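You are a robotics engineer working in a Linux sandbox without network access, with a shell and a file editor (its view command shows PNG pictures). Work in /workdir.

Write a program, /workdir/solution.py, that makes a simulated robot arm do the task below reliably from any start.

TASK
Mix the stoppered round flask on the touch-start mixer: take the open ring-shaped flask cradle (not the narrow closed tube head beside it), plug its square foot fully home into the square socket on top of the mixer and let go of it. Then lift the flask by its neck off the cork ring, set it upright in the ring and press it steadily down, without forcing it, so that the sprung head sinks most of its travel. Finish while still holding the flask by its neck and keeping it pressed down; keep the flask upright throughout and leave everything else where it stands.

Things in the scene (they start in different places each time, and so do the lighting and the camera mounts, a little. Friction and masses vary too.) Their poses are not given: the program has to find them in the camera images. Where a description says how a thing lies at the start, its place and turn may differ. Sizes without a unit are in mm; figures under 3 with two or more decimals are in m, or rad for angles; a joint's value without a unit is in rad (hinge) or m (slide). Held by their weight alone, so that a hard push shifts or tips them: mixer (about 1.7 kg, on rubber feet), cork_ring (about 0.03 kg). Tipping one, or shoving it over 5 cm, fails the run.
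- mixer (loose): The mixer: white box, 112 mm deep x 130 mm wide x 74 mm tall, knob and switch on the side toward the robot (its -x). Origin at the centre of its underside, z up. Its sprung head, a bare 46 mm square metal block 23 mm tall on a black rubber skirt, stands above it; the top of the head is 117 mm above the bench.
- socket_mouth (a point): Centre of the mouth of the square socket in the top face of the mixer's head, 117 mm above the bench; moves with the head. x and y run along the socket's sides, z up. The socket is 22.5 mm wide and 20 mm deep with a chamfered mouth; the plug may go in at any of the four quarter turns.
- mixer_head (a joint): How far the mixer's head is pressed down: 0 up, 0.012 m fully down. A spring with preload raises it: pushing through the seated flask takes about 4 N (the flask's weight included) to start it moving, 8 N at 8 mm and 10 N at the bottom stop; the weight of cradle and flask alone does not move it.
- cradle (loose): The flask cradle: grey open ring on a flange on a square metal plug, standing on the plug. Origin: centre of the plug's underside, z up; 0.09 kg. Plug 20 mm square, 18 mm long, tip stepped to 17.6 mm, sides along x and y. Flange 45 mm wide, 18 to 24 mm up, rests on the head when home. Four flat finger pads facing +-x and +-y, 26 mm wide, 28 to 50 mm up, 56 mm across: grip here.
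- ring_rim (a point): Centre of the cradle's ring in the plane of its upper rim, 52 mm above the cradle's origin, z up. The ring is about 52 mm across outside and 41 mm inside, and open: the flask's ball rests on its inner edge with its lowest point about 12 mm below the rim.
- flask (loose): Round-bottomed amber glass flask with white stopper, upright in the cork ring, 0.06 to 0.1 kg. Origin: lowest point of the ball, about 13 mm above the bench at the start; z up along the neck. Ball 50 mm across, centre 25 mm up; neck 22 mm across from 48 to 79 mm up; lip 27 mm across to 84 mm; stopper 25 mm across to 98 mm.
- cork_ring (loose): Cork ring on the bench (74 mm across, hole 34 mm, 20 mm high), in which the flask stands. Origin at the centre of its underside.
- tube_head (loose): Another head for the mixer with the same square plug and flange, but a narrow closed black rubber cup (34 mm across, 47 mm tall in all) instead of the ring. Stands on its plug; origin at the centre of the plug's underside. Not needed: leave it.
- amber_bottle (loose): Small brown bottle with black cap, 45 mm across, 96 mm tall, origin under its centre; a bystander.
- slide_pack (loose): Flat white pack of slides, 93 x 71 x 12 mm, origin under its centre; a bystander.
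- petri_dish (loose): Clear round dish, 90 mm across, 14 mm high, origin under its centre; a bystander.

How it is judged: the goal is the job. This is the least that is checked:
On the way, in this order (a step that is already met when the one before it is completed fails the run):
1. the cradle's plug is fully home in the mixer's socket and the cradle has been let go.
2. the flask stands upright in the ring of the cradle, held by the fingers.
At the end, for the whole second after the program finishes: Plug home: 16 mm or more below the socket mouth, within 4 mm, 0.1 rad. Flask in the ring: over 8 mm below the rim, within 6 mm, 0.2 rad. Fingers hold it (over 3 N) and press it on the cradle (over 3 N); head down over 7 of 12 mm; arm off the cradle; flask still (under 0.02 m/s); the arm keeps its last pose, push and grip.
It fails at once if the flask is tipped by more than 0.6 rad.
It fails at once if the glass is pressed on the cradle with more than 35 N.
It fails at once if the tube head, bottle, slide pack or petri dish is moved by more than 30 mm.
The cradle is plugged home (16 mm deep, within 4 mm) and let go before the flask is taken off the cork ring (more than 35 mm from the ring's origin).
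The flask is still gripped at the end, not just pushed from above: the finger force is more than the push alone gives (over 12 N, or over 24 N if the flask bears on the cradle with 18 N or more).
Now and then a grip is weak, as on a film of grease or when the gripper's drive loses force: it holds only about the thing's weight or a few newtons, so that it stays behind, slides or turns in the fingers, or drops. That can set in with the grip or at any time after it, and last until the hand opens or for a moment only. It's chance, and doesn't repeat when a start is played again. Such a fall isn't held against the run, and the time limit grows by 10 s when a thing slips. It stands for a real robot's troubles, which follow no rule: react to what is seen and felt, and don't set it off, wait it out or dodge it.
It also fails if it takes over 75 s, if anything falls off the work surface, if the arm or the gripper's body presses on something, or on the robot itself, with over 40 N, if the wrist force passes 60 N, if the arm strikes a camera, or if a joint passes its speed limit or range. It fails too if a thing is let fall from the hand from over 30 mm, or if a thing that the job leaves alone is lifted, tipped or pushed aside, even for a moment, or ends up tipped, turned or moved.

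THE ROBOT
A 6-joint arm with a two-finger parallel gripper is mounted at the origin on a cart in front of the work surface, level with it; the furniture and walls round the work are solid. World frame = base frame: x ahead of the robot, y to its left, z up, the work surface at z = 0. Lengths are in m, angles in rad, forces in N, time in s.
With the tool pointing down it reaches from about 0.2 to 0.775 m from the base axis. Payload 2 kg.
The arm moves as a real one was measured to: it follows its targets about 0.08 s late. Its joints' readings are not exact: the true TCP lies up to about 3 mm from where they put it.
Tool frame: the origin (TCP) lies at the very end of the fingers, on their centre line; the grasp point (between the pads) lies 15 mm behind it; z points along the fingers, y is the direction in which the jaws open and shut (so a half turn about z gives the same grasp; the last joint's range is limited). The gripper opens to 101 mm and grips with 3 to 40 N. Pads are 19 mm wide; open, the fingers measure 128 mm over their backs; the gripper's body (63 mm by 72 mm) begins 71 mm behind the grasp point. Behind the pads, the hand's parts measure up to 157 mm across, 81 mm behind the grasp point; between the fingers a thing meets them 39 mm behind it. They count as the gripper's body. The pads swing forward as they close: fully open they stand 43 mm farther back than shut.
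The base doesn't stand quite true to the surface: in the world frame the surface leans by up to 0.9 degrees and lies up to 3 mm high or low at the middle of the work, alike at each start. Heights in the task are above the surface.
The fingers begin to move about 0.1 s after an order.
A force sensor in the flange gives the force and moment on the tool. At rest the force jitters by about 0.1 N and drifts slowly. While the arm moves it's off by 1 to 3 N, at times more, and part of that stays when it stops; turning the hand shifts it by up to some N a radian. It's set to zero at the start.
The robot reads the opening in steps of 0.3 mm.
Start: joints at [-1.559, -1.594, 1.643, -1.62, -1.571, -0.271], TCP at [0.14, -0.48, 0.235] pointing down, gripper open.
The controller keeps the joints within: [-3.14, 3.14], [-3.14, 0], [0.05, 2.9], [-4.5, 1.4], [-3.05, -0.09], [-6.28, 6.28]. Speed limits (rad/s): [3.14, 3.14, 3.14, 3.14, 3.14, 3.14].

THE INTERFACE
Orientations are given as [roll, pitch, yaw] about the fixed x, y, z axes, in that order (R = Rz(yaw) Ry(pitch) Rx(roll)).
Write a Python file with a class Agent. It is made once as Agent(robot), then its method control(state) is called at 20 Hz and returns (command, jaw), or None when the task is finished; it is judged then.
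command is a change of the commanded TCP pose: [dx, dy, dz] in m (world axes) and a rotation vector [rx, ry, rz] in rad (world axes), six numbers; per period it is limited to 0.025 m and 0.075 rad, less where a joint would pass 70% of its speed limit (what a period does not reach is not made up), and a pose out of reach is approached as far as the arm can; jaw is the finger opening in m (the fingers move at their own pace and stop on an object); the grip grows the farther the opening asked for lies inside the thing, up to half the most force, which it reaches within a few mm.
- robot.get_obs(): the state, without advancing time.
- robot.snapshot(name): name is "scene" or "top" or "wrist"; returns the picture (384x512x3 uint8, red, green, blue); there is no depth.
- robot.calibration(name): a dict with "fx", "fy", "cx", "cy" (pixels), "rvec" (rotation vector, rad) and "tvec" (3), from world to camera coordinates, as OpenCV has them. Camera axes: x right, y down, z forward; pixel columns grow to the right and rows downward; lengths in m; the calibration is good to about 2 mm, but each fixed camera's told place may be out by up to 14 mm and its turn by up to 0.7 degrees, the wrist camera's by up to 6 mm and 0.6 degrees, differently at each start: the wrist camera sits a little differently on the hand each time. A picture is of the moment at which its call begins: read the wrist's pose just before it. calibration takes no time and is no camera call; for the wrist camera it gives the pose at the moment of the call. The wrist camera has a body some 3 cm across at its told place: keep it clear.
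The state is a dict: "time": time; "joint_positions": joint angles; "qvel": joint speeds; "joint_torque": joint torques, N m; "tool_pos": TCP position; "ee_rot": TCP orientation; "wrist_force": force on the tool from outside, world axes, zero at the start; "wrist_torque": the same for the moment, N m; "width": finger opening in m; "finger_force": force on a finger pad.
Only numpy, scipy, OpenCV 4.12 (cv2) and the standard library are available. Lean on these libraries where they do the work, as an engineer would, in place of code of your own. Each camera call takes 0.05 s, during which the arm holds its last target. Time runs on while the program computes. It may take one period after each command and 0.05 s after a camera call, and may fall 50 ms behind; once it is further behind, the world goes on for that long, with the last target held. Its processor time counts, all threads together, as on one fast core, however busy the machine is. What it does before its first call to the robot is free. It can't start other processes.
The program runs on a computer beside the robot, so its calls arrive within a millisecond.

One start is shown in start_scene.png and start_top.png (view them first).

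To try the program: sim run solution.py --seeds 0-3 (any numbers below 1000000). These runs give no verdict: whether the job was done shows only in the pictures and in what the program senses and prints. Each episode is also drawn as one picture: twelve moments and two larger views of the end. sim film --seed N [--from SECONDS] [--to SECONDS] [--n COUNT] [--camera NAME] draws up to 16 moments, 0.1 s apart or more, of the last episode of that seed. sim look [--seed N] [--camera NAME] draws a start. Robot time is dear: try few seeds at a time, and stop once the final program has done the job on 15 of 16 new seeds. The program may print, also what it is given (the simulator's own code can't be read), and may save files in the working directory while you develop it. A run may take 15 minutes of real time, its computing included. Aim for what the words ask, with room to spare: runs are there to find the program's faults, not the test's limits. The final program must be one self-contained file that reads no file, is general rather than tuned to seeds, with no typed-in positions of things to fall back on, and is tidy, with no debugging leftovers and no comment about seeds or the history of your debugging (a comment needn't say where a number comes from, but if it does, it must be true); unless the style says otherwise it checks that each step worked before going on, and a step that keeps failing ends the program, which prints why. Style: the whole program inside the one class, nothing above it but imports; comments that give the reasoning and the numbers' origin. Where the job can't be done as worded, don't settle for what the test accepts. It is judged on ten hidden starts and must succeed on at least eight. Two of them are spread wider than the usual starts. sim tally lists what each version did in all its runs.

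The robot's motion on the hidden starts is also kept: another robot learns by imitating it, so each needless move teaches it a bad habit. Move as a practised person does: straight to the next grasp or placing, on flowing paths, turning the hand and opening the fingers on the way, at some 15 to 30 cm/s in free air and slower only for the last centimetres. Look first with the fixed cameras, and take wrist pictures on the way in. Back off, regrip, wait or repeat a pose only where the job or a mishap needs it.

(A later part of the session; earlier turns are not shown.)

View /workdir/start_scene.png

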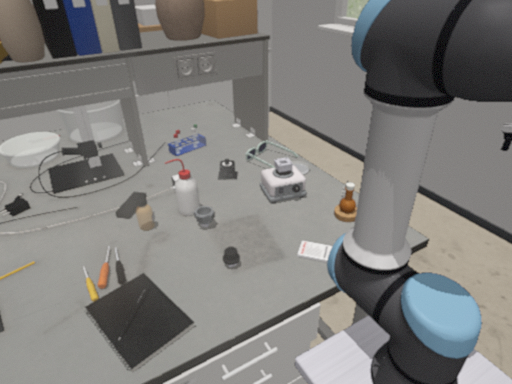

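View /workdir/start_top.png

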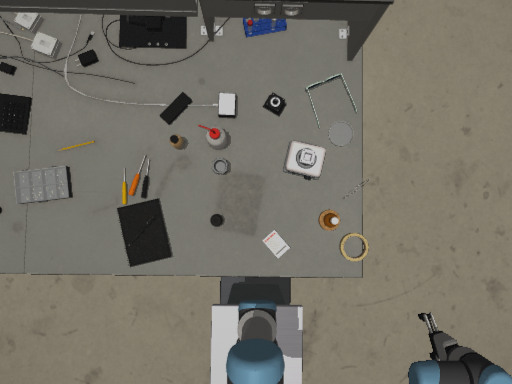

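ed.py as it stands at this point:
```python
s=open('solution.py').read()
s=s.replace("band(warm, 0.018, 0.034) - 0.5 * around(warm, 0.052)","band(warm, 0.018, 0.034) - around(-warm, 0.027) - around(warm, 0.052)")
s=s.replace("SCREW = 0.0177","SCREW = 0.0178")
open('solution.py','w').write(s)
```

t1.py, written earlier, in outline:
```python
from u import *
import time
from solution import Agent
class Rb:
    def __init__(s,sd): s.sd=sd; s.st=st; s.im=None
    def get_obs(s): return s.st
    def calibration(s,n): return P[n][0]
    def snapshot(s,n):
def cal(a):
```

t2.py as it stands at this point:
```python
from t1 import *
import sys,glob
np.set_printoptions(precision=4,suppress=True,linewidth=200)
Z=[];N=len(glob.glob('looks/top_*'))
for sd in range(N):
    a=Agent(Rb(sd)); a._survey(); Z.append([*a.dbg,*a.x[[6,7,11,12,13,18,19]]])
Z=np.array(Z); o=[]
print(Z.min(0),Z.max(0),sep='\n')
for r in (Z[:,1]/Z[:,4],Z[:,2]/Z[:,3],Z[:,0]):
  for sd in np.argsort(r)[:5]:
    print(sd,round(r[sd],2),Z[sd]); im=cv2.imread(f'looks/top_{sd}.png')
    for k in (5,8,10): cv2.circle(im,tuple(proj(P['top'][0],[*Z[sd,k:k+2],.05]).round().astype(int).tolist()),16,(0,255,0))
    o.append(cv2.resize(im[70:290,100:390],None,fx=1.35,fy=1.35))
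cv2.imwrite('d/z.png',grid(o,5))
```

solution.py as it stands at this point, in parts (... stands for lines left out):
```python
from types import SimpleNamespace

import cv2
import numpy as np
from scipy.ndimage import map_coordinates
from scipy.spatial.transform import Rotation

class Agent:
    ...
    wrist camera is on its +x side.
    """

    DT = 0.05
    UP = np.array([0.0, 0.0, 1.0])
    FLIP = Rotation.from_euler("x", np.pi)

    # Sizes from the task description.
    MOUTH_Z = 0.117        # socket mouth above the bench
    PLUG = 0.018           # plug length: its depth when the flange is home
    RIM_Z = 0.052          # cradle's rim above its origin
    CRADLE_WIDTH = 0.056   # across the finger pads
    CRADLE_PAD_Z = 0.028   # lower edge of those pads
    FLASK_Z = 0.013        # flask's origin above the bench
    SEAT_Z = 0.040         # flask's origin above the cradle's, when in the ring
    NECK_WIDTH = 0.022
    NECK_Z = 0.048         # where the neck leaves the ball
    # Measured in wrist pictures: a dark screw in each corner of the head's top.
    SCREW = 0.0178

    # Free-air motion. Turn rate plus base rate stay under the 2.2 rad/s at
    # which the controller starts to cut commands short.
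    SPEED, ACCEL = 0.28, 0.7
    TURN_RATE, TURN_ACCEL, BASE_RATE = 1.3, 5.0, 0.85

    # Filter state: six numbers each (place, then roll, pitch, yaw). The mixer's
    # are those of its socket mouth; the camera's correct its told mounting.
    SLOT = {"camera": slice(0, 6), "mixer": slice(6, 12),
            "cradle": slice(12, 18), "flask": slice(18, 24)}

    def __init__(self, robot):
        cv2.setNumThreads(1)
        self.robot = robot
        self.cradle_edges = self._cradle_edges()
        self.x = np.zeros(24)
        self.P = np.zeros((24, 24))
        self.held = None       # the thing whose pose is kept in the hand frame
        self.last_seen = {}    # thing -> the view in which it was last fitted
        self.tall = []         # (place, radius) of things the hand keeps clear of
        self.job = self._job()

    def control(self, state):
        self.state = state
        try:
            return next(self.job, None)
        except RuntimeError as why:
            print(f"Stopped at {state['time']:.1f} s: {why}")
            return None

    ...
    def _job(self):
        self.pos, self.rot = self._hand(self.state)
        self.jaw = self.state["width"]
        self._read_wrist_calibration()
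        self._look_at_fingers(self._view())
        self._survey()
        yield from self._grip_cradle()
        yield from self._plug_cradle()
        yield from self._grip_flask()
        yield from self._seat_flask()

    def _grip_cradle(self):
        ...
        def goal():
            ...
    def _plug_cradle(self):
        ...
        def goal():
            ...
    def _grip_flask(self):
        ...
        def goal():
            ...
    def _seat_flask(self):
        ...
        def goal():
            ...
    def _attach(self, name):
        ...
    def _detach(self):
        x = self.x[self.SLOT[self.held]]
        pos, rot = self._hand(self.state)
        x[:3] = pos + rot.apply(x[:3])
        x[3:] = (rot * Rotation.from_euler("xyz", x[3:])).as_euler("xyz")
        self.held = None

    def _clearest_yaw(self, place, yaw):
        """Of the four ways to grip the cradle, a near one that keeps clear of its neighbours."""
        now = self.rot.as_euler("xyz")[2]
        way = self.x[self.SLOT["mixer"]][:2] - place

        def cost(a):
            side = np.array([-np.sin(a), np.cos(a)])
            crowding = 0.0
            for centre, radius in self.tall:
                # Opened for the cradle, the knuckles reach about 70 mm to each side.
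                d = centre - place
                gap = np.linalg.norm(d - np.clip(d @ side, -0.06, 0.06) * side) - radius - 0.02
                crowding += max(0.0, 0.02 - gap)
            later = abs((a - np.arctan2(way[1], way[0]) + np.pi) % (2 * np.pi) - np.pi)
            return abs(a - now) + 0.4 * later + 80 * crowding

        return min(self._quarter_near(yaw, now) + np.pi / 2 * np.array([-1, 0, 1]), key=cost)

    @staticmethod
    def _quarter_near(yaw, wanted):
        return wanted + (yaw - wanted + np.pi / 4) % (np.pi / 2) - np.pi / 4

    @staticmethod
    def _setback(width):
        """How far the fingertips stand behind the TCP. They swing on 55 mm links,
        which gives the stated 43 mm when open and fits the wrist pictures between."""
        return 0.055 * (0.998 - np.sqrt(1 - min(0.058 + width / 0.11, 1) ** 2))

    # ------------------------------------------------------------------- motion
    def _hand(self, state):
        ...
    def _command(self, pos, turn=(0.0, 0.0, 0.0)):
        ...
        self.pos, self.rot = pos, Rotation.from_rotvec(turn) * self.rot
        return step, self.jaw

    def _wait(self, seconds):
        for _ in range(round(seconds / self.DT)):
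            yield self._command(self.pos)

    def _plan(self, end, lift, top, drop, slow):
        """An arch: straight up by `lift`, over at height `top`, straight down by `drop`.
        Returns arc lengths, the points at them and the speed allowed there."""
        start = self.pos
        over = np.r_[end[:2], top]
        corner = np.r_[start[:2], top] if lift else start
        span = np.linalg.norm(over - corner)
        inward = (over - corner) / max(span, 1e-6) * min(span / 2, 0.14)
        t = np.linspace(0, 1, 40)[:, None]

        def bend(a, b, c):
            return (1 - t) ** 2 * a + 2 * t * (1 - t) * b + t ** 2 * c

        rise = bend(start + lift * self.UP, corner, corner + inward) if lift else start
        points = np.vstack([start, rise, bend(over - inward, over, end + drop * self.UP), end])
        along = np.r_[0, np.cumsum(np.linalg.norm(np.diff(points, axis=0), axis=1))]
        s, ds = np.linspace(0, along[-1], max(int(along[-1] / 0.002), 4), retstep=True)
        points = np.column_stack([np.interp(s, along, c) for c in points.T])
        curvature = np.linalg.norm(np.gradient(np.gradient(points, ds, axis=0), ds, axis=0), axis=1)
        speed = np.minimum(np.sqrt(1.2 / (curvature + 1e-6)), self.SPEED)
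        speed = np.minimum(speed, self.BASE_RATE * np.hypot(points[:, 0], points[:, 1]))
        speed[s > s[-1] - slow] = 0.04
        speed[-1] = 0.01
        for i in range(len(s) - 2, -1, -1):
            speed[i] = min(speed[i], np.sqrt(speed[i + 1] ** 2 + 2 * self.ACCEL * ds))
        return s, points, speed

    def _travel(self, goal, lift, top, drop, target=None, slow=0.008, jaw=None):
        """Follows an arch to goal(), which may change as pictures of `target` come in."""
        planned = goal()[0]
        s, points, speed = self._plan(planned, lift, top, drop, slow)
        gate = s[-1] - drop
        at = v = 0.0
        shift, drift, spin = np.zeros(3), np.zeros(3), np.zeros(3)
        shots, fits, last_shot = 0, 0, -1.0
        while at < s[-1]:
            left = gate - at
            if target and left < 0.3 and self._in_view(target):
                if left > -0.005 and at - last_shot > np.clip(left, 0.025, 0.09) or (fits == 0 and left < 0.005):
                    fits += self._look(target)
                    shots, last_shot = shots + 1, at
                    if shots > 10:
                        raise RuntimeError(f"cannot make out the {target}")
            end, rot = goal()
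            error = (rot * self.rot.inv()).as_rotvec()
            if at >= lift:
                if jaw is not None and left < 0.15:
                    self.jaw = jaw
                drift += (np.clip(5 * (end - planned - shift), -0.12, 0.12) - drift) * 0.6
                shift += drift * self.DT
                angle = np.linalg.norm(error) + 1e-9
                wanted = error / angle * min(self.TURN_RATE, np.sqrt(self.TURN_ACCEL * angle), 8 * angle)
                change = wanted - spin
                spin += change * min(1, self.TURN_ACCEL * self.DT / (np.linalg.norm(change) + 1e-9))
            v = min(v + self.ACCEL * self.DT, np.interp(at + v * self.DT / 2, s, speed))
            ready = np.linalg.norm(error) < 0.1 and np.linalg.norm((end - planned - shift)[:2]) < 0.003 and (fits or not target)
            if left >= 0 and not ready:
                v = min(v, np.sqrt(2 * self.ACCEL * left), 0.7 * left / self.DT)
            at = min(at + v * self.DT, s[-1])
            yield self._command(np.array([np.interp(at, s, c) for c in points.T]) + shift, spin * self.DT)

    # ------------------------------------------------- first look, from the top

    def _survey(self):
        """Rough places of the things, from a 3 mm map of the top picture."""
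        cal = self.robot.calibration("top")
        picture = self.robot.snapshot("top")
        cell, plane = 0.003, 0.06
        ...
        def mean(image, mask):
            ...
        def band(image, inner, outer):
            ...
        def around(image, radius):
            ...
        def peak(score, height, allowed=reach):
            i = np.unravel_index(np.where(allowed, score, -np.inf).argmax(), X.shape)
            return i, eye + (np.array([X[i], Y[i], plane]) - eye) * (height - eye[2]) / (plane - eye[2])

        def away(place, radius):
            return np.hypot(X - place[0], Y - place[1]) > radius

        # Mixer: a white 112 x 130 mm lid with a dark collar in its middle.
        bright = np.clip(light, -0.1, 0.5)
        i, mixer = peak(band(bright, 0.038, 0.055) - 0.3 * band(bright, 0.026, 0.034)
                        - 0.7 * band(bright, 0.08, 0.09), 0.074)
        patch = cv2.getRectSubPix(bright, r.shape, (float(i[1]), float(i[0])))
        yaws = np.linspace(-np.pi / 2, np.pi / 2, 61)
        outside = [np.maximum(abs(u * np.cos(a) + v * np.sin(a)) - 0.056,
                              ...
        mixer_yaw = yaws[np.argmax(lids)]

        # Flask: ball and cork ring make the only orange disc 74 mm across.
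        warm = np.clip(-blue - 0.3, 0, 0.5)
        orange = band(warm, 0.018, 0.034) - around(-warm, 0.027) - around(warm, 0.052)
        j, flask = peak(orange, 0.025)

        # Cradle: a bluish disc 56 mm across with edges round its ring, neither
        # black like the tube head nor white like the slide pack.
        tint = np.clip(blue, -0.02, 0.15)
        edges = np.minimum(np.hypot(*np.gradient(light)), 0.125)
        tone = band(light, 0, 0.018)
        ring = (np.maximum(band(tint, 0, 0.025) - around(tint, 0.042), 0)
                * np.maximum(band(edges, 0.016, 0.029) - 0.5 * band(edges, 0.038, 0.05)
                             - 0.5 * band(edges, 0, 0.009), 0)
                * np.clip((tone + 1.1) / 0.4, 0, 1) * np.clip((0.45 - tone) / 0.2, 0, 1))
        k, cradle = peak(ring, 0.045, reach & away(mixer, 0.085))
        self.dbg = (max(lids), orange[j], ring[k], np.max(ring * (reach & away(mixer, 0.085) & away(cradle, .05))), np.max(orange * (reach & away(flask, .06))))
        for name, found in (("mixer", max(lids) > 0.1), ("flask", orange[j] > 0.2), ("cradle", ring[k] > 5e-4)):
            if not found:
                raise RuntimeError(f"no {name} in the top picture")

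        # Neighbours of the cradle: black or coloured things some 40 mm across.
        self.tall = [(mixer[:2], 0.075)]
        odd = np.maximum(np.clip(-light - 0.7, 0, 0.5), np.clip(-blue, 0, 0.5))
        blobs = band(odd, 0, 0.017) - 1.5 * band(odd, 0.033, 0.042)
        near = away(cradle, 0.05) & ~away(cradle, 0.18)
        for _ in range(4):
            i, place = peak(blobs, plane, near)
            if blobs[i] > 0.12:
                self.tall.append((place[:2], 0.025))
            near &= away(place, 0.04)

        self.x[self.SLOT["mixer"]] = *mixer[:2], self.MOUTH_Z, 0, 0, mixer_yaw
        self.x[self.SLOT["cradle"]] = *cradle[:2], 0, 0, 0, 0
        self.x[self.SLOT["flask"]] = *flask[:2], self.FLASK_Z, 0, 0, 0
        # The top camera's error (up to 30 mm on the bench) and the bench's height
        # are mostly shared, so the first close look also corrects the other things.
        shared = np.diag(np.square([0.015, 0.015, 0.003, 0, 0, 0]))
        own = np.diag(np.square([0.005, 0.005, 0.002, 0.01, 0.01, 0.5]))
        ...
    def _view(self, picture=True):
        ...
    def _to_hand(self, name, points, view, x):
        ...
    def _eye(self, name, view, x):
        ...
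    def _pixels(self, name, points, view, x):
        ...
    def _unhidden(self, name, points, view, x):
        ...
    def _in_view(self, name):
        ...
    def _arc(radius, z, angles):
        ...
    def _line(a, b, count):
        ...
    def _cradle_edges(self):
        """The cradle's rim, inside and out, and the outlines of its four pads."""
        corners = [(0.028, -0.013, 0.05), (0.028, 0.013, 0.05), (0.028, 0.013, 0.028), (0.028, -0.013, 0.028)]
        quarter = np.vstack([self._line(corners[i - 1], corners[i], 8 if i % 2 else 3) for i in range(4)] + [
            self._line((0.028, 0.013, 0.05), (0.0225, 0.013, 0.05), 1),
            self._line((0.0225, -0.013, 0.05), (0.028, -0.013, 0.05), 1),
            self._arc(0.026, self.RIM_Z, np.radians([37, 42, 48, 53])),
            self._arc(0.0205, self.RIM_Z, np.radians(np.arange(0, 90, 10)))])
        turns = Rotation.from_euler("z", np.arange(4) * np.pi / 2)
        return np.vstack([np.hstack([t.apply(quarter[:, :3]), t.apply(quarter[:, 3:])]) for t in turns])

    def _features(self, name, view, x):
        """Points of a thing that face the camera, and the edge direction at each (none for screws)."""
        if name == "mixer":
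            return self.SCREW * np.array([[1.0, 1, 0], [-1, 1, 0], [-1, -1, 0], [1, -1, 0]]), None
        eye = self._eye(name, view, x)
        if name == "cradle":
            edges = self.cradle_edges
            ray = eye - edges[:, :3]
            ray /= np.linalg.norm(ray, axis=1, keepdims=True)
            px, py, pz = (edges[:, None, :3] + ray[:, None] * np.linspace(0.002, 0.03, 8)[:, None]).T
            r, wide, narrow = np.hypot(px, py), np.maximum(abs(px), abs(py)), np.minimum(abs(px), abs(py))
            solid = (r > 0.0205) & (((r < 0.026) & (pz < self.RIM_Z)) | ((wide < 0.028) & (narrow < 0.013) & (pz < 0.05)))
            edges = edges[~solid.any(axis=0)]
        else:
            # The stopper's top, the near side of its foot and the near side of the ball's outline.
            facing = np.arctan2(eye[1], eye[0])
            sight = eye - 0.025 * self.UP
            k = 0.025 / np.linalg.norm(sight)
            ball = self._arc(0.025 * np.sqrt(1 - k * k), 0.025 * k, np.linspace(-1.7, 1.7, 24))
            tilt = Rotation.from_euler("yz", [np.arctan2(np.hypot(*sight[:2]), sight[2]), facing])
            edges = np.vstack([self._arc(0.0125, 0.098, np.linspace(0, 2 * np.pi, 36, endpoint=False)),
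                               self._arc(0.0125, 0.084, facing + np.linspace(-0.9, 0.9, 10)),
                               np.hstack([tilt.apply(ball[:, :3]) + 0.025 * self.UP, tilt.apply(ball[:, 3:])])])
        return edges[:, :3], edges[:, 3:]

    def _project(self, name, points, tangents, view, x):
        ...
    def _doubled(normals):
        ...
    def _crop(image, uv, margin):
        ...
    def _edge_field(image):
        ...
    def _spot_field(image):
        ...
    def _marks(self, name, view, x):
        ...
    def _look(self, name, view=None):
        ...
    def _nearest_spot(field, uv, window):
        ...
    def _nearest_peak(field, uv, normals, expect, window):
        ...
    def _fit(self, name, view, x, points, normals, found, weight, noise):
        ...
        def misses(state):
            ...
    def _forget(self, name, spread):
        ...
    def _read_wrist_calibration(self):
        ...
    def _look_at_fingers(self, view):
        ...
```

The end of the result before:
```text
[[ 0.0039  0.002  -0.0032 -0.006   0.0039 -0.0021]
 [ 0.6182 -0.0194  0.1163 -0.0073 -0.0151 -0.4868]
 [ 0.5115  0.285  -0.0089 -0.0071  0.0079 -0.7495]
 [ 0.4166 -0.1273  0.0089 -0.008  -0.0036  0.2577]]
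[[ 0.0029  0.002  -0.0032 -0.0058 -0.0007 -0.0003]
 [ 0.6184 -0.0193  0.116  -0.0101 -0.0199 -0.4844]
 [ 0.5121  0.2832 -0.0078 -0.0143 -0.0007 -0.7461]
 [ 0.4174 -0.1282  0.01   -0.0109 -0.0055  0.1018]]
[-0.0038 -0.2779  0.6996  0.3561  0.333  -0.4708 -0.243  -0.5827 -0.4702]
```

```bash
cd /workdir; cat > ed.py <<'E'
s=open('solution.py').read()
def between(a,b,new):
    global s
    i=s.index(a); j=s.index(b,i); s=s[:i]+new+s[j:]
def rep(a,b):
    global s
    assert a in s,a
    s=s.replace(a,b)
between("    # Sizes from the task","    # Filter state",'''    # Sizes from the task description.
    MOUTH_Z = 0.117        # socket mouth above the bench
    PLUG = 0.018           # plug length: its depth when the flange is home
    RIM_Z = 0.052          # cradle's rim above its origin
    FLASK_Z = 0.013        # flask's origin above the bench
    SEAT_Z = 0.041         # flask's origin above the cradle's: a 50 mm ball on a 41 mm edge
    WIDTH = {"cradle": 0.056, "flask": 0.022}    # across the finger pads, and the neck
    # Height of the fingertips on the thing: at the foot of the cradle's pads, and
    # where the flask's neck leaves the ball.
    TIP_Z = {"cradle": 0.028, "flask": 0.048}
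    # Openings on the way in: 5 mm clear of the pads, 6 mm clear of the flask's lip.
    OPEN = {"cradle": 0.066, "flask": 0.039}
    # Measured in wrist pictures: a dark screw in each corner of the head's top.
    SCREW = 0.0178
    # Sound grips read 14 N or more; the flask must end up held with over 12 N.
    FIRM = 13.0
    TRIES = 4

    # Turn rate plus base rate stay under the 2.2 rad/s at which the controller
    # starts to cut commands short.
    SPEED, SLOW, ACCEL = 0.28, 0.04, 0.7
    TURN_RATE, TURN_ACCEL, BASE_RATE = 1.35, 5.0, 0.8

''')
rep('''        self.tall = []         # (place, radius) of things the hand keeps clear of
''','''        self.neighbours = []   # (place relative to the mixer, radius) of things to keep clear of
        self.lifts = deque(maxlen=6)    # the latest upward forces on the hand
''')
rep("from types import","from collections import deque\nfrom types import")
rep("        self.state = state\n","        self.state = state\n        self.lifts.append(state[\"wrist_force\"][2])\n")
between("        yield from self._grip_cradle()\n","    def _clearest_yaw",'''        for name, step in (("cradle", self._fit_cradle), ("flask", self._mix_flask)):
            for attempt in range(self.TRIES):
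                fault = yield from step(again=attempt > 0)
                if not fault:
                    break
                print(f"{self.state['time']:.1f} s, {name}: {fault}")
            else:
                raise RuntimeError(f"gave up on the {name} after {self.TRIES} tries: {fault}")

    def _fit_cradle(self, again):
        """Takes the cradle, plugs it in and lets go. Returns what went wrong, if anything."""
        mixer, cradle = self._pose("mixer"), self._pose("cradle")
        fault = (yield from self._reach("cradle", again)) or (yield from self._grip_cradle())
        if fault:
            yield from self._let_go("cradle")
            return fault

        # Of the four quarter turns, a near one in which the camera looks ahead at the mixer.
        way = np.arctan2(*(mixer[:2] - self.pos[:2])[::-1])
        mixer[5] = self._quarter_near(mixer[5], way + np.clip(self._wrap(self._yaw() - way), -0.3, 0.3))

        def home():
            return mixer[:3] - self.PLUG * self.UP, mixer[5]

        # Aim 2.5 mm past home: the sprung head gives, and its preload is felt.
        fault = yield from self._carry(home, past=0.0025, clear=0.033, target="mixer")
        if fault:
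            return fault
        # A plug caught on the mouth presses the head down from 18 mm short of home.
        if self.touch is not None and self.touch > self._holding(*home())[0][2] + 0.006:
            yield from self._slide(0.02)
            self._loosen("mixer", [0.004, 0.004, 0.002, 0.01, 0.01, 0.05])
            self._loosen("cradle", [0.004, 0.0003, 0.004, 0.003, 0.1, 0.003])
            fault = yield from self._travel(lambda: self._holding(*home(), past=0.0025), 0, self.pos[2] + 0.02,
                                            0.033, "mixer", self._touched, slow=0.025)
            if fault and self.touch > self._holding(*home())[0][2] + 0.006:
                raise RuntimeError("the plug will not go into the socket")
        yield from self._let_go("cradle")
        self.grip_yaw = cradle[5] = mixer[5]
        cradle[:5] = *home()[0], 0, 0
        return (yield from self._check_plugged(home()[0]))

    def _check_plugged(self, home):
        yield from ()
        self._loosen("cradle", [0.002, 0.002, 0.003, 0.03, 0.03, 0.03])
        cradle = self._pose("cradle")
        if not self._look("cradle"):
            return "not seen in the socket"
        off = cradle[:3] - home
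        if np.hypot(*off[:2]) > 0.004 or off[2] > 0.006 or np.hypot(*cradle[3:5]) > 0.1:
            return "not home in the socket"
        cradle[2] = home[2]

    def _mix_flask(self, again):
        """Takes the flask, seats it and presses. Returns what went wrong, if anything."""
        fault = (yield from self._reach("flask", again)) or (yield from self._grip_flask())
        if fault:
            yield from self._let_go("flask")
            return fault
        seat, yaw = self._pose("cradle")[:3] + self.SEAT_Z * self.UP, self._yaw()
        # The ball passes 11 mm higher than its seat to clear the rim.
        fault = yield from self._carry(lambda: (seat, yaw), past=0.005, clear=0.026)
        return fault or (yield from self._press())

    def _reach(self, name, again):
        """Brings the open fingers round a thing, looking at it on the way in."""
        x = self._pose(name)
        rise = (self.TIP_Z[name] - self._setback(self.WIDTH[name])) * self.UP
        rot, chosen = self.rot, None

        def goal():
            nonlocal chosen
            if name == "flask" or name not in self.last_seen:
                return x[:3] + rise, Rotation.from_euler("z", rot.as_euler("xyz")[2])
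            if chosen is None or abs(x[5] - chosen) > 0.3:
                x[5] = chosen = self._clearest_yaw(x[:2], x[5])
            return x[:3] + rise, Rotation.from_euler("z", x[5])

        def bumped(at, left):
            if left < 0 and self.lifts[-1] > 8:
                return "the fingers met something on the way down"

        if again:
            self._loosen(name, [0.008, 0.008, 0.002, 0.02, 0.02, 0.15])
            if self._in_view(name) and self._look(name):
                end, turn = goal()
                if np.linalg.norm((end - self.pos)[:2]) < 0.004 and (turn * rot.inv()).magnitude() < 0.15:
                    return (yield from self._travel(goal, 0, self.pos[2], 0, watch=bumped))
            self._loosen(name, [0.02, 0.02, 0.003, 0.02, 0.02, 0.5])
        # The hand leaves what it let go of straight upward, and crosses over the
        # mixer with its cradle (151 mm). The last 60 mm are straight down.
        low = self.pos[2] < 0.19
        return (yield from self._travel(goal, 0.03 if low else 0, 0.19, 0.06, name, bumped, jaw=self.OPEN[name]))

    def _grip_cradle(self):
        self.jaw = self.WIDTH["cradle"] - 0.005
        yield from self._fingers_settled()
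        self._attach("cradle")
        return self._grip_fault()

    def _grip_flask(self):
        """The 30 mm long pads only just fit between ball and lip, where the flask can slip
        neither way. So they close slowly, and the hand rises if they meet the ball."""
        neck = self.WIDTH["flask"]
        for _ in range(self.TRIES):
            unloaded = np.mean(self.lifts)
            self.jaw = neck + 0.007
            yield from self._wait(0.05)
            while self.jaw > neck - 0.006:
                self.jaw -= 0.0015
                push = self.lifts[-1] - unloaded - 1 if self.state["width"] > neck + 0.0005 else 0
                yield self._command(self.pos + np.clip(2e-4 * push, 0, 6e-4) * self.UP)
            yield from self._fingers_settled()
            if self.state["width"] < neck + 0.0012:
                break
            # Too wide for the neck: on the ball if the hand is pushed up, or else on the lip.
            step = 0.0025 if self.lifts[-1] - unloaded > 4 else -0.002
            self.jaw = neck + 0.009
            yield from self._fingers_settled()
            yield from self._slide(step)
            yield from self._wait(0.15)
        self._attach("flask")
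        self._pose("flask")[2] = self._setback(neck) - self.TIP_Z["flask"]
        return self._grip_fault()

    def _grip_fault(self):
        off = self.state["width"] - self.WIDTH[self.held]
        if off < -0.0025:
            return "it is not in the fingers"
        if off > 0.003:
            return "it is askew in the fingers"
        if self.state["finger_force"] < self.FIRM:
            return "the grip is weak"

    def _carry(self, place, past, clear, target=None):
        """Carries the held thing to place() = (origin, yaw), and lowers it until it is felt to
        touch or is `past` beyond. If it slips while its old place is the nearer one, it is put
        back there and let go, and the fault is returned."""
        name, start = self.held, self.pos
        x = self._pose(name)
        gripped = x.copy()
        old = self.pos + self.rot.apply(x[:3]), self._yaw()
        checks = [0.008, 0.14]    # path lengths at which to look at the thing in the fingers

        def watch(at, left):
            fault = self._grip_fault()
            if fault == "it is not in the fingers":
                return fault
            if checks and at > checks[0] and left > 0.1:
                checks.pop(0)
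                self._look_in_hand(self._view())
            if not fault and (np.linalg.norm(x[:3] - gripped[:3]) > 0.005 or abs(x[4]) > 0.12):
                fault = "it slid in the fingers"
            if fault and at < left:
                return fault
            return self._touched(at, left)

        def goal():
            return self._holding(*place(), past)

        fault = yield from self._travel(goal, 0.055, goal()[0][2] + clear + 0.03, clear + past, target, watch,
                                        slow=past + (0.02 if name == "cradle" else 0.006))
        if fault in (None, "touched"):
            return None
        if fault != "it is not in the fingers":
            above = np.linalg.norm((self.pos - start)[:2]) < 0.004
            drop = min(self.pos[2] - self._holding(*old)[0][2], 0.055)
            if drop > 0.002 or not above:
                yield from self._travel(lambda: self._holding(*old, 0.001), 0, self.pos[2], max(drop, 0),
                                        watch=self._touched, slow=0.015)
        yield from self._let_go(name)
        x[:] = *old[0], 0, 0, old[1]
        return fault

    def _touched(self, at, left):
        """Watches the last, straight descent for a contact, and notes the height of the first."""
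        if left > 0 or at == 0:
            self.touch, self.unloaded = None, []
            return None
        # The sensor's zero wanders, so it is taken anew on the way down. The
        # head's preload makes a step of 4 N; the reading is rough by about 1 N.
        height = self.state["tool_pos"][2]
        if len(self.unloaded) > 2 and self.lifts[-1] > np.median(self.unloaded) + 2.5:
            self.touch = (height + self.last_height) / 2
            return "touched"
        self.unloaded.append(self.lifts[-1])
        self.last_height = height

    def _press(self):
        """Sinks the head 10 of its 12 mm, where the spring gives 9 N, and holds it there."""
        zero = np.median(self.unloaded)
        for _ in range(20):
            if self.touch is not None:
                break
            yield from self._slide(-0.0005)
            self._touched(1, -1)
        else:
            yield from self._let_go("flask")
            return "the ring was not felt"
        # The arm and the pads give about 1.3 mm under 9 N.
        while self.pos[2] > self.touch - 0.0112 and self.lifts[-1] - zero < 11:
            yield from self._slide(-min(0.001, self.pos[2] - self.touch + 0.0113))
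        for _ in range(6):
            yield from self._wait(0.3)
            if self._grip_fault():
                break
            force = np.mean(list(self.lifts)[-3:]) - zero
            if 7.9 < force < 10.5:
                return None
            yield from self._slide(0.001 if force > 9 else -0.001)
        fault = self._grip_fault() or f"the push will not settle ({force:.1f} N)"
        yield from self._slide(self.touch - self.pos[2])
        yield from self._let_go("flask")
        return fault

    def _let_go(self, name):
        if self.held:
            x = self._pose(name)
            pos, rot = self._hand(self.state)
            x[:3] = pos + rot.apply(x[:3])
            x[3:] = 0, 0, self._yaw()
            self.held = None
        self.jaw = self.OPEN[name]
        yield from self._fingers_settled()

    def _fingers_settled(self):
        """Waits until the fingers, which start 0.1 s after an order, have arrived or stalled."""
        for i in range(20):
            before = self.state["width"]
            yield self._command(self.pos)
            width = self.state["width"]
            if abs(width - self.jaw) < 0.0005 or (i > 2 and abs(width - before) < 0.0004) or (
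                    i > 1 and self.jaw < width and self.state["finger_force"] > 15):
                return

    def _attach(self, name):
        """From now on the thing's pose is kept in the hand frame; the fingers have centred it."""
        x = self._pose(name)
        pos, rot = self._hand(self.state)
        x[:3] = rot.inv().apply(x[:3] - pos)
        x[1], x[3:] = 0, 0
        self._loosen(name, [0.0005, 0.0003, 0.0005, 0.003, 0.01, 0.003])
        self.held = name

    def _holding(self, origin, yaw, past=0.0):
        """The hand pose that puts the held thing upright at `origin`, or `past` below it."""
        x = self._pose(self.held)
        rot = Rotation.from_euler("z", yaw) * Rotation.from_euler("y", -x[4])
        return origin - past * self.UP - rot.apply(x[:3]), rot

    def _pose(self, name):
        return self.x[self.SLOT[name]]

    def _yaw(self):
        return self.rot.as_euler("xyz")[2]

    @staticmethod
    def _wrap(angle):
        return (angle + np.pi) % (2 * np.pi) - np.pi

''')
between("        now = self.rot.as_euler","        return min(self._quarter_near",'''        now = self._yaw()
        way = self._pose("mixer")[:2] - place

        def cost(a):
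            side = np.array([-np.sin(a), np.cos(a)])
            crowding = 0.0
            for centre, radius in self.neighbours:
                # Opened for the cradle, the knuckles are 40 mm thick and reach 65 mm to each side.
                d = centre + way
                gap = np.linalg.norm(d - np.clip(d @ side, -0.045, 0.045) * side) - 0.02 - radius
                crowding += max(0.0, 0.015 - gap)
            later = abs(self._wrap(a - np.arctan2(way[1], way[0])))
            return abs(a - now) + 0.4 * later + 100 * crowding

''')
rep("    def _plan(",'''    def _slide(self, rise):
        """A short move up or down at 20 mm/s."""
        count = int(np.ceil(abs(rise) / 0.001 - 1e-6))
        for _ in range(count):
            yield self._command(self.pos + rise / count * self.UP)

    def _plan(''')
rep("speed[s > s[-1] - slow] = 0.04","speed[s > s[-1] - slow] = self.SLOW")
between("    def _travel(","    # ------------------------------------------------- first look",'''    def _travel(self, goal, lift, top, drop, target=None, watch=None, slow=0.006, jaw=None):
        """Follows an arch to goal() = (position, rotation), which may change as pictures of
        `target` come in. watch(path done, path left to the final descent) may end the move
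        with a reason, which is returned."""
        planned = goal()[0]
        s, points, speed = self._plan(planned, lift, top, drop, slow)
        gate = s[-1] - drop
        at = v = 0.0
        shift, drift, spin = np.zeros(3), np.zeros(3), np.zeros(3)
        misses, found, last_shot, reason = 0, not target, -1.0, None
        while True:
            left = gate - at
            reason = reason or watch(at, left)
            if reason and (v <= self.SLOW or left < 0):
                return reason
            # Pictures come closer together towards the descent, with a last one as it begins.
            if target and not reason and last_shot < gate - 0.008 and left < 0.3 and (
                    left < 0.008 or (at - last_shot > max(left, 0.04) and left > 0.025 and self._in_view(target))):
                view = self._view()
                if self.held:
                    self._look_in_hand(view)
                seen = self._look(target, view)
                found, misses = found or seen, misses + (not seen)
                last_shot = at if found else min(at, gate - 0.01)
                if misses > 6:
                    return f"cannot make out the {target}"

            # Changes of the goal are blended in smoothly, once clear of the start.
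            end, rot = goal()
            lag, error = end - planned - shift, (rot * self.rot.inv()).as_rotvec()
            angle = np.linalg.norm(error) + 1e-9
            if at >= s[-1] and np.linalg.norm(lag) < 0.0005 and angle < 0.01:
                return None
            if at >= lift:
                if jaw is not None:
                    self.jaw = jaw if at >= lift + 0.03 or not lift else self.jaw
                drift += (np.clip(6 * lag, -0.12, 0.12) - drift) * 0.7
                shift += drift * self.DT
                change = error / angle * min(self.TURN_RATE, np.sqrt(self.TURN_ACCEL * angle), 8 * angle) - spin
                spin += change * min(1, self.TURN_ACCEL * self.DT / (np.linalg.norm(change) + 1e-9))

            # Ease off so that the descent begins just as the hand is lined up.
            allowed = 0.0 if reason else np.interp(at + v * self.DT / 2, s, speed)
            if left >= 0 and at >= lift:
                needed = max((angle - 0.12) / self.TURN_RATE, (np.linalg.norm(lag[:2]) - 0.003) / 0.05,
                             -1.0 if found else 0.0)
                if needed >= 0:
                    allowed = min(allowed, left / (needed + 2 * self.DT))
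            v = np.clip(allowed, v - 3 * self.ACCEL * self.DT, v + self.ACCEL * self.DT)
            at = min(at + v * self.DT, s[-1] if found else gate)
            yield self._command(np.array([np.interp(at, s, c) for c in points.T]) + shift, spin * self.DT)

''')
between("        # Mixer: a white","        # Cradle: a bluish",'''        # Mixer: a 112 x 130 mm lid, lighter than the bench, round a dark collar 67 mm
        # across. Only the directions of edges count, as it may lie in shadow.
        slope = np.array(np.gradient(light))
        steep = np.hypot(*slope)
        slope /= steep + 0.05
        rim = (abs(r - 0.034) < 0.003) / np.sum(abs(r - 0.034) < 0.003) / np.maximum(r, cell)
        collar = sum(cv2.filter2D(g, -1, (rim * c)[17:44, 17:44].astype(np.float32)) for g, c in zip(slope, (u, v)))
        side = np.linspace(-0.8, 0.8, 15)
        outline = np.vstack([np.column_stack([side * 0 + k * 0.055, side * 0.064, side * 0 + k, side * 0]) for k in (1, -1)]
                            + [np.column_stack([side * 0.055, side * 0 + k * 0.064, side * 0, side * 0 + k]) for k in (1, -1)])
        yaws = np.linspace(-np.pi / 2, np.pi / 2, 61)
        points, normals = (np.exp(1j * yaws)[:, None] * (outline[:, c] + 1j * outline[:, c + 1]) for c in (0, 2))
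        lids, untried = [], reach.copy()
        for _ in range(6):
            i, place = peak(collar, 0.074, untried)
            untried &= away(place, 0.03)
            at = [i[0] + points.real / cell, i[1] + points.imag / cell]
            lid = -np.mean(map_coordinates(slope[0], at, order=1) * normals.real
                           + map_coordinates(slope[1], at, order=1) * normals.imag, axis=1)
            lids.append((lid.max() + collar[i], yaws[lid.argmax()], *place[:2]))
        boxy, mixer_yaw, *mixer = max(lids)

        # Flask: ball and cork ring make the only orange disc 74 mm across.
        warm = np.clip(-blue - 0.1, 0, 0.3)
        orange = band(warm, 0.018, 0.034) - around(-warm, 0.027) - around(warm, 0.052)
        j, flask = peak(orange, 0.025)

''')
rep("np.minimum(np.hypot(*np.gradient(light)), 0.125)","np.minimum(steep, 0.125)")
rep("self.dbg = (max(lids),","self.dbg = (boxy-max(l[0] for l in lids if np.hypot(l[2]-mixer[0],l[3]-mixer[1])>.05),")
rep('max(lids) > 0.1','boxy > 0.4')
between("        # Neighbours of the cradle","        self.x[self.SLOT[\"mixer\"]] =",'''        # The cradle's neighbours: coloured bottles, and the black tube head, which
        # passes under the knuckles and so counts as smaller.
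        self.neighbours = [(np.zeros(2), 0.07)]
        for odd, height, radius in ((warm / 0.3, 0.1, 0.03), (np.clip(-2 * light - 1, 0, 1), 0.04, 0.005)):
            blobs = band(odd, 0, 0.018) - 2 * around(odd, 0.04)
            near = away(cradle, 0.05) & ~away(cradle, 0.16)
            for _ in range(2):
                i, place = peak(blobs, height, near)
                if blobs[i] > 0.45:
                    self.neighbours.append((place[:2] - mixer, radius))
                near &= away(place, 0.05)

''')
rep('''        corners = [(0.028, -0.013, 0.05), (0.028, 0.013, 0.05), (0.028, 0.013, 0.028), (0.028, -0.013, 0.028)]''','''        corners = [(0.0277, -0.013, 0.05), (0.0277, 0.013, 0.05), (0.0275, 0.013, 0.028), (0.0275, -0.013, 0.028)]''')
rep("self._arc(0.026, self","self._arc(0.0256, self"); rep("self._arc(0.0205, self","self._arc(0.0208, self")
rep('''outlines of its four pads."""''','''outlines of its four pads. The stated
        sizes are trimmed by under 0.6 mm, to where the edges were measured in wrist pictures."""''')
rep("(r > 0.0205) & (((r < 0.026) & (pz < self.RIM_Z)) | ((wide < 0.028)","(r > 0.0208) & (((r < 0.0256) & (pz < self.RIM_Z)) | ((wide < 0.0275)")
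rep("self._arc(0.025 * np.sqrt(1 - k * k)","self._arc(0.0253 * np.sqrt(1 - k * k)")
rep("self._arc(0.0125, 0.098","self._arc(0.01225, 0.098"); rep("self._arc(0.0125, 0.084","self._arc(0.0131, 0.084")
rep("the near side of the ball's outline.","the near side of the ball's\n            # outline, with the radii measured in wrist pictures.")
rep("_forget","_loosen")
rep("    @staticmethod\n    def _nearest_spot",'''    def _look_in_hand(self, view):
        """Updates how the held thing sits: between flat pads it can only slide in x and z, or pitch."""
        index = np.arange(24)[self.SLOT[self.held]][[0, 2, 4]]
        self.P[index, index] += np.square([0.0004, 0.0004, 0.008])
        if not self._look(self.held, view):
            self._loosen(self.held, [0.007, 0.0003, 0.007, 0.003, 0.15, 0.003])
            self._look(self.held, view)

    @staticmethod
    def _nearest_spot''')
rep('''    def _loosen(self, name, spread):
''','''    def _loosen(self, name, spread):
        """Forgets what was seen of a thing, keeping its pose as a guess with this spread."""
''')
open('solution.py','w').write(s)
E
python3 ed.py; python3 t2.py
```

View /workdir/d/z.png

```text
[ 0.0071  0.4347  0.0006  0.0003  0.2103  0.4534 -0.1678 -1.4661  0.2251 -0.0632  0.3628 -0.2803]
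[ 0.8254  0.5836  0.0105  0.0025  0.275   0.7354  0.4082  1.5184  0.674   0.3524  0.6336 -0.0617]
70 1.78 [ 0.1548  0.4347  0.0036  0.0007  0.2438  0.6879 -0.0698  0.2618  0.674   0.2553  0.449  -0.2341]
123 1.91 [ 0.8254  0.497   0.0057  0.0012  0.2606  0.6048  0.0193 -0.3142  0.5952  0.1825  0.4736 -0.2187]
95 1.92 [ 0.1121  0.4971  0.0006  0.0005  0.2589  0.4564  0.2776 -1.309   0.5315  0.046   0.5167 -0.2495]
4 1.92 [ 0.1495  0.5015  0.0086  0.0005  0.2605  0.6196 -0.0817 -0.576   0.5436  0.2037  0.4736 -0.2249]
91 1.94 [ 0.2676  0.5119  0.0054  0.0004  0.2633  0.7087 -0.0757 -0.1047  0.5224  0.1431  0.4951 -0.191 ]
32 1.18 [ 0.0071  0.5597  0.0006  0.0005  0.2453  0.4534  0.2835 -1.309   0.2251 -0.0632  0.4705 -0.1325]
95 1.36 [ 0.1121  0.4971  0.0006  0.0005  0.2589  0.4564  0.2776 -1.309   0.5315  0.046   0.5167 -0.2495]
25 1.62 [ 0.3525  0.5501  0.0017  0.0011  0.2398  0.6226  0.0312 -0.2618  0.5254  0.2735  0.5382 -0.1325]
86 1.95 [ 0.7048  0.5601  0.0019  0.001   0.2442  0.685  -0.0134 -0.1571  0.4587  0.1886  0.6029 -0.1479]
72 2.17 [ 0.4668  0.4973  0.0026  0.0012  0.2383  0.5692  0.049  -0.5236  0.5527  0.2796  0.4982 -0.1972]
32 0.01 [ 0.0071  0.5597  0.0006  0.0005  0.2453  0.4534  0.2835 -1.309   0.2251 -0.0632  0.4705 -0.1325]
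62 0.04 [ 0.0352  0.5616  0.0096  0.0004  0.2404  0.7028 -0.0015 -0.3665  0.398   0.2553  0.4151 -0.1818]
15 0.04 [ 0.0417  0.5111  0.0052  0.0005  0.2236  0.5662  0.4082 -0.2618  0.5042  0.1946  0.4644 -0.2279]
47 0.08 [ 0.0813  0.5537  0.0062  0.001   0.2525  0.685   0.0104 -0.4712  0.5921  0.3251  0.6152 -0.2649]
150 0.09 [ 0.0894  0.5449  0.0051  0.0009  0.2381  0.6998 -0.0698 -0.2618  0.398   0.2553  0.5228 -0.2187]
```

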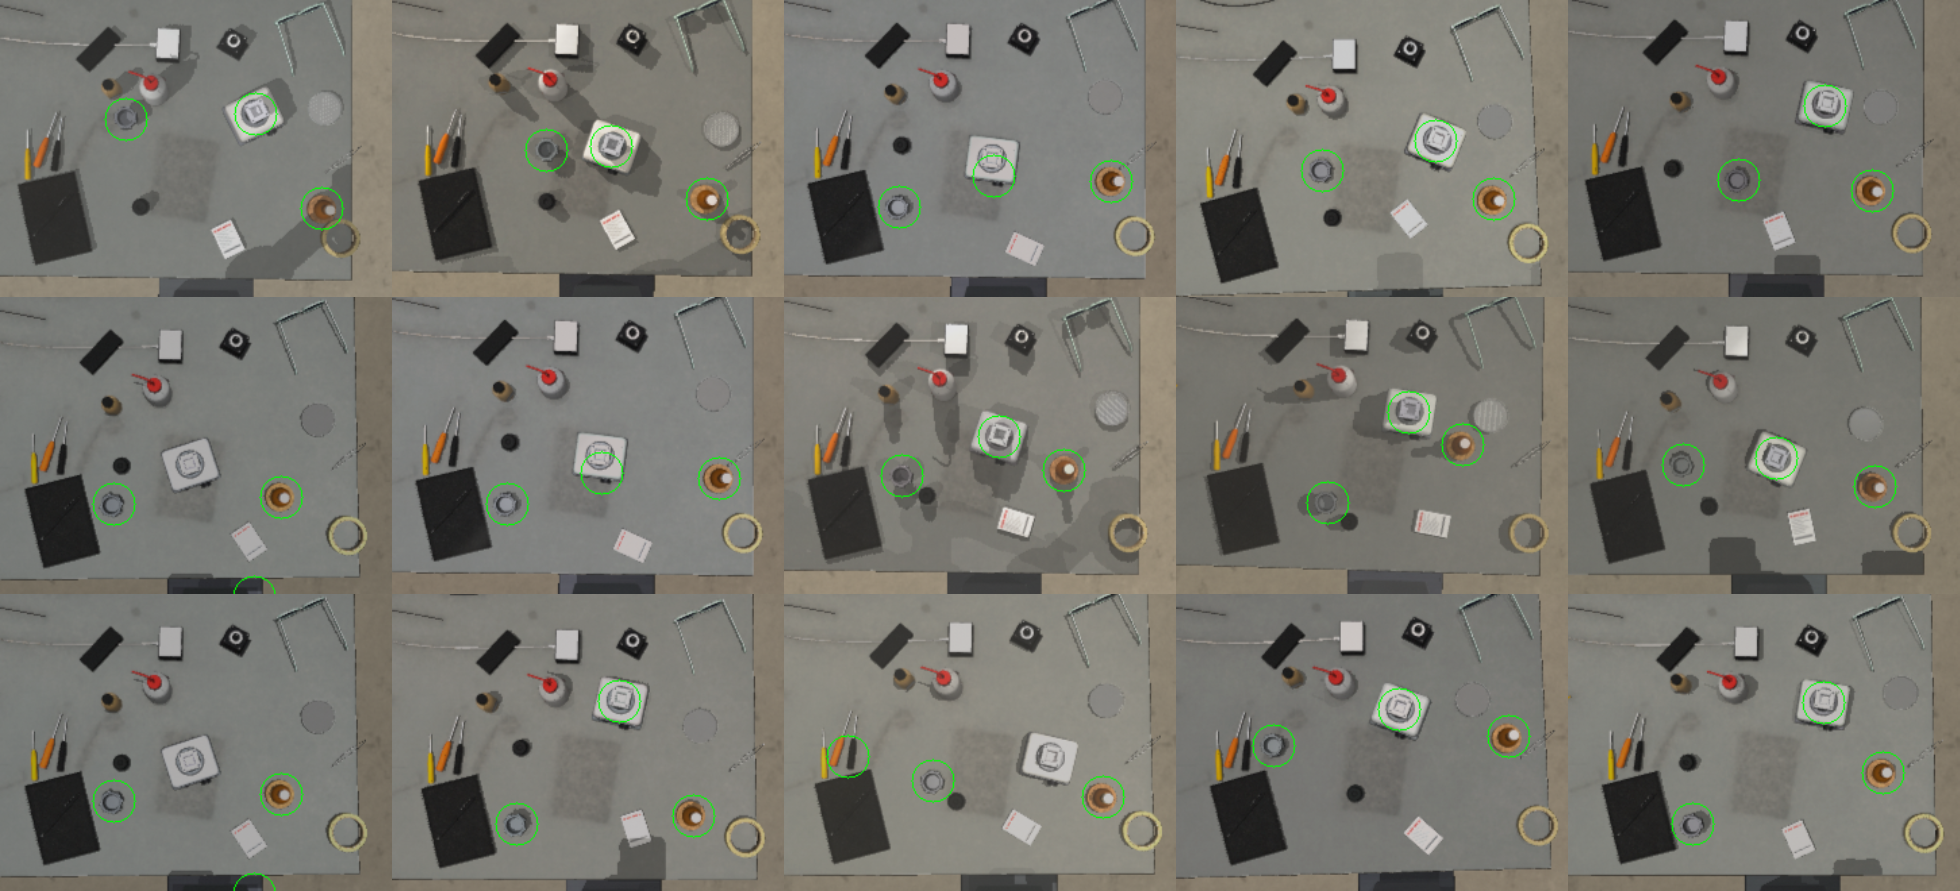

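```bash
cd /workdir; cat > edl.py <<'E'
s=open('solution.py').read()
def between(a,b,new):
    global s
    i=s.index(a); j=s.index(b,i); s=s[:i]+new+s[j:]
def rep(a,b):
    global s
    assert a in s,a
    s=s.replace(a,b)
def save(): open('solution.py','w').write(s)
E
cat > ed.py <<'E'
from edl import *
between("        # Mixer: a 112","        # Flask: ball",'''        # Mixer: a 112 x 130 mm lid, lighter than the bench. It may lie in shadow, so several
        # light patches are tried against its outline, where only the edges' directions count.
        bright = np.clip(light, -0.4, 0.5)
        patches = band(bright, 0.036, 0.055) - 0.8 * band(bright, 0.078, 0.09)
        slope = np.array(np.gradient(cv2.GaussianBlur(light, (0, 0), 0.8)))
        slope /= np.hypot(*slope) + 0.03
        slope = slope[0] + 1j * slope[1]
        side = np.linspace(-0.8, 0.8, 9)
        yaws = np.linspace(-np.pi / 2, np.pi / 2, 36, endpoint=False)
        turns = np.exp(1j * yaws)[:, None] * np.repeat([1, -1], 18)
        outline = turns * np.tile(np.r_[0.055 + 0.064j * side, 0.055 * side + 0.064j], 2) / cell
        inward = -turns * np.tile(np.repeat([1, 1j], 9), 2)
        lids, untried = [], reach.copy()
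        for _ in range(5):
            i, place = peak(patches, 0.074, untried)
            untried &= away(place, 0.05)
            nearby = (np.mgrid[-4:5, -4:5].reshape(2, -1).T + i).clip(30, np.array(X.shape) - 31)
            at = [nearby[:, c, None, None] + np.round(part).astype(int) for c, part in enumerate((outline.real, outline.imag))]
            lid = (slope[at[0], at[1]] * inward.conj()).real.mean(axis=2)
            n, a = np.unravel_index(lid.argmax(), lid.shape)
            lids.append((lid[n, a], yaws[a], *(place[:2] + (nearby[n] - i) * cell)))
        boxy, mixer_yaw, *mixer = max(lids)

''')
rep("np.minimum(steep, 0.125)","np.minimum(np.hypot(*np.gradient(light)), 0.125)")
rep("self.dbg = (boxy-max","self.boxy=boxy; self.dbg = (boxy-max")
save()
E
python3 ed.py; sed -i 's/Z.append(\[\*a.dbg,\*a.x\[\[6,7,11,12,13,18,19\]\]\])/Z.append([*a.dbg,*a.x[[6,7,11,12,13,18,19]],a.boxy,len(a.neighbours)]); NB.append([a.x[6:8]+c for c,_ in a.neighbours[1:]])/; s/^Z=\[\];/Z=[];NB=[];/; s/^    o.append(cv2.resize/    for c in NB[sd]: cv2.circle(im,tuple(proj(P["top"][0],[*c,.08]).round().astype(int).tolist()),9,(0,0,255))\n&/' t2.py; time python3 t2.py
```

View /workdir/d/z.png

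```text
[ 0.0724  0.4347  0.0017  0.0003  0.2103  0.492  -0.1648 -1.4835  0.3889  0.0733  0.3628 -0.2803  0.4873  1.    ]
[ 0.5194  0.5836  0.0105  0.0025  0.275   0.7324  0.1113  1.4835  0.674   0.3524  0.6336 -0.0617  0.8098  5.    ]
70 1.78 [ 0.1975  0.4347  0.0036  0.0007  0.2438  0.682  -0.0668  0.4363  0.674   0.2553  0.449  -0.2341  0.5654  4.    ]
123 1.91 [ 0.4493  0.497   0.0057  0.0012  0.2606  0.6048  0.0193 -0.3491  0.5952  0.1825  0.4736 -0.2187  0.8098  2.    ]
95 1.92 [ 0.1344  0.4971  0.0052  0.0005  0.2589  0.5871  0.049   1.4835  0.4556  0.2826  0.5167 -0.2495  0.5141  2.    ]
4 1.92 [ 0.2174  0.5015  0.0086  0.0005  0.2605  0.6286 -0.0847  1.2217  0.5436  0.2037  0.4736 -0.2249  0.5154  3.    ]
91 1.94 [ 0.2224  0.5119  0.0054  0.0004  0.2633  0.7177 -0.0787  1.309   0.5224  0.1431  0.4951 -0.191   0.559   2.    ]
25 1.62 [ 0.2701  0.5501  0.0017  0.0011  0.2398  0.6196  0.0342 -0.3491  0.5254  0.2735  0.5382 -0.1325  0.5655  2.    ]
86 1.95 [ 0.4357  0.5601  0.0019  0.001   0.2442  0.682  -0.0134 -0.1745  0.4587  0.1886  0.6029 -0.1479  0.7035  2.    ]
72 2.17 [ 0.2782  0.4973  0.0026  0.0012  0.2383  0.5662  0.049  -0.3491  0.5527  0.2796  0.4982 -0.1972  0.5754  3.    ]
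26 2.17 [ 0.2111  0.5617  0.0047  0.0022  0.2359  0.5304 -0.1351 -1.309   0.492   0.1764  0.4182 -0.1541  0.5605  2.    ]
31 2.2 [ 0.4235  0.5669  0.0035  0.0016  0.2409  0.7087 -0.0608  0.      0.5861  0.3311  0.412  -0.1325  0.7564  3.    ]
94 0.07 [ 0.0724  0.5576  0.0052  0.001   0.2327  0.5603  0.0727 -0.4363  0.4496  0.225   0.5505 -0.1725  0.574   2.    ]
69 0.09 [ 0.0908  0.5194  0.0048  0.0009  0.2274  0.4978  0.0845 -1.1345  0.4344  0.2492  0.489  -0.2002  0.5492  2.    ]
16 0.1 [ 0.1045  0.5575  0.0073  0.0006  0.2346  0.5634  0.0192  1.3963  0.6498  0.2917  0.5721 -0.1972  0.5011  4.    ]
71 0.11 [ 0.1117  0.4996  0.0063  0.0008  0.2214  0.5751 -0.1203  0.0873  0.5466  0.0854  0.4336 -0.1541  0.5601  1.    ]
117 0.12 [ 0.1177  0.5246  0.0024  0.0006  0.2322  0.6285 -0.0163 -0.1745  0.6376  0.2917  0.5105 -0.2064  0.5825  5.    ]

real	0m21.822s
user	0m19.938s
sys	0m2.568s
```

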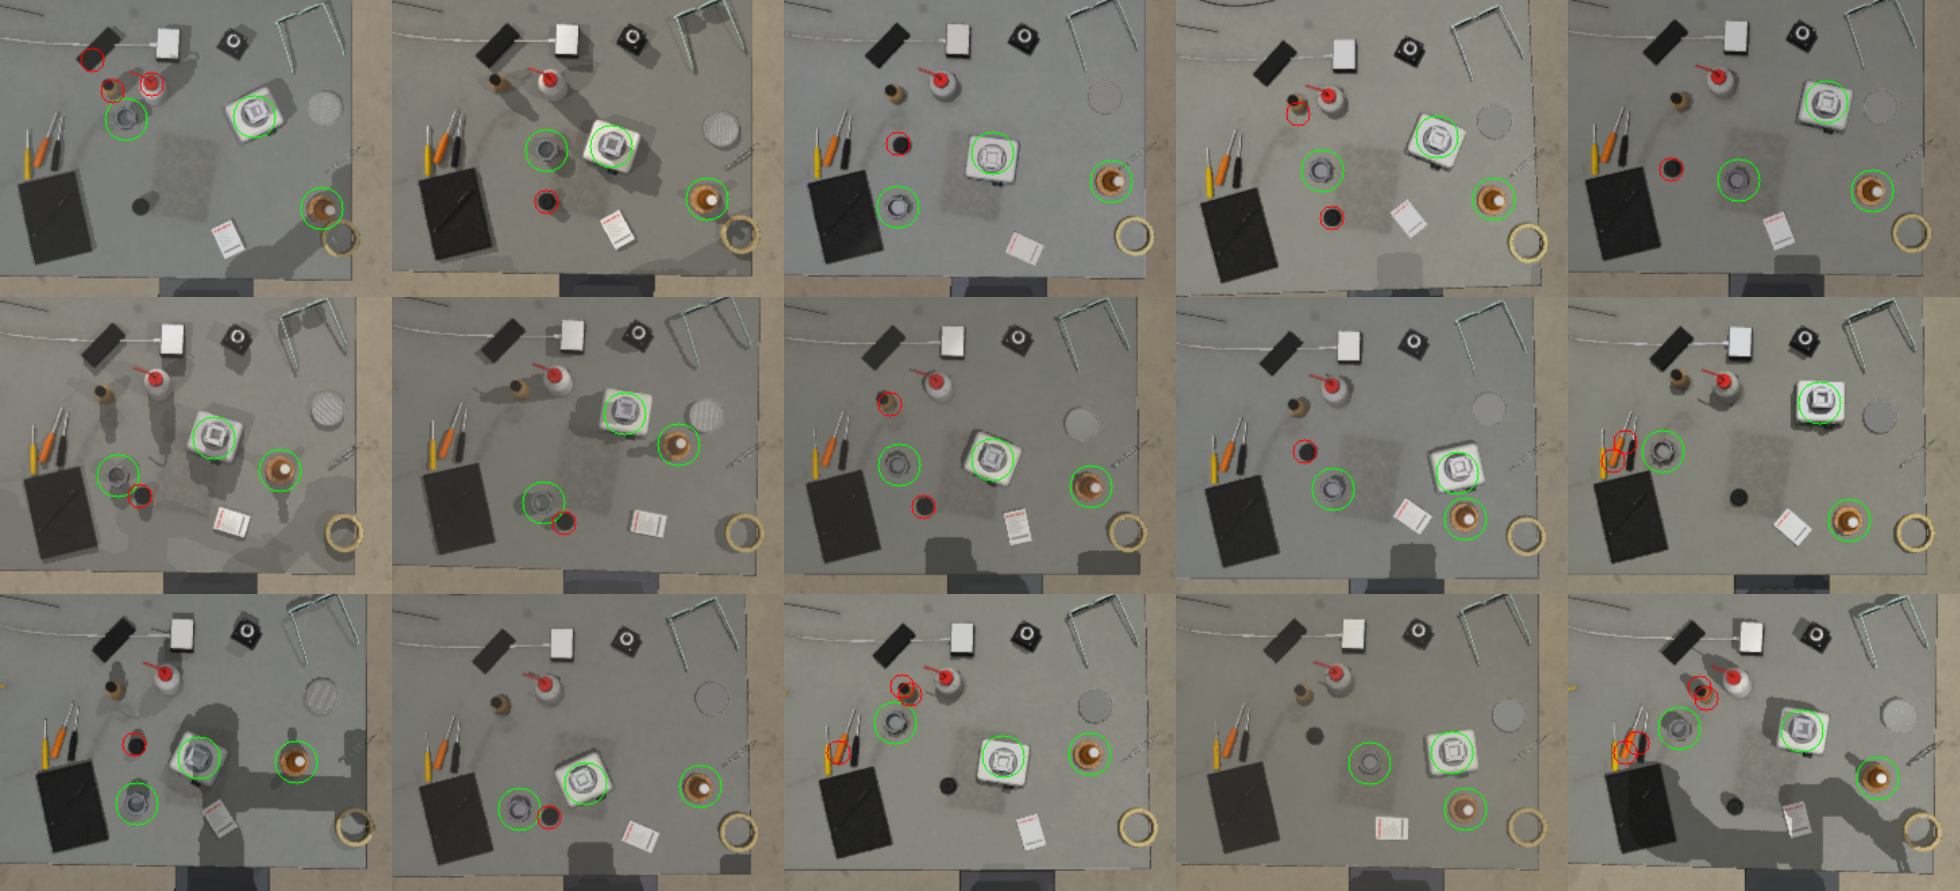

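```bash
cd /workdir; cat > t4.py <<'E'
from t1 import *
src=open('solution.py').read()
for a_ in (.048,.050,.052,.054):
  r=[]
  for b_ in (.057,.059,.061,.063):
    g={}; exec(src.replace("0.055 + 0.064j * side, 0.055 * side + 0.064j",f"{a_} + {b_}j * side, {a_} * side + {b_}j"),g); z=[]
    for sd in range(8):
        a=g['Agent'](Rb(sd)); a._survey(); z.append(a.boxy)
    r.append(round(np.mean(z),3))
  print(a_,np.array(r))
E
python3 t4.py
```

```text
0.048 [0.823 0.834 0.826 0.76 ]
0.05 [0.835 0.848 0.834 0.774]
0.052 [0.833 0.844 0.831 0.776]
0.054 [0.789 0.801 0.764 0.694]
```

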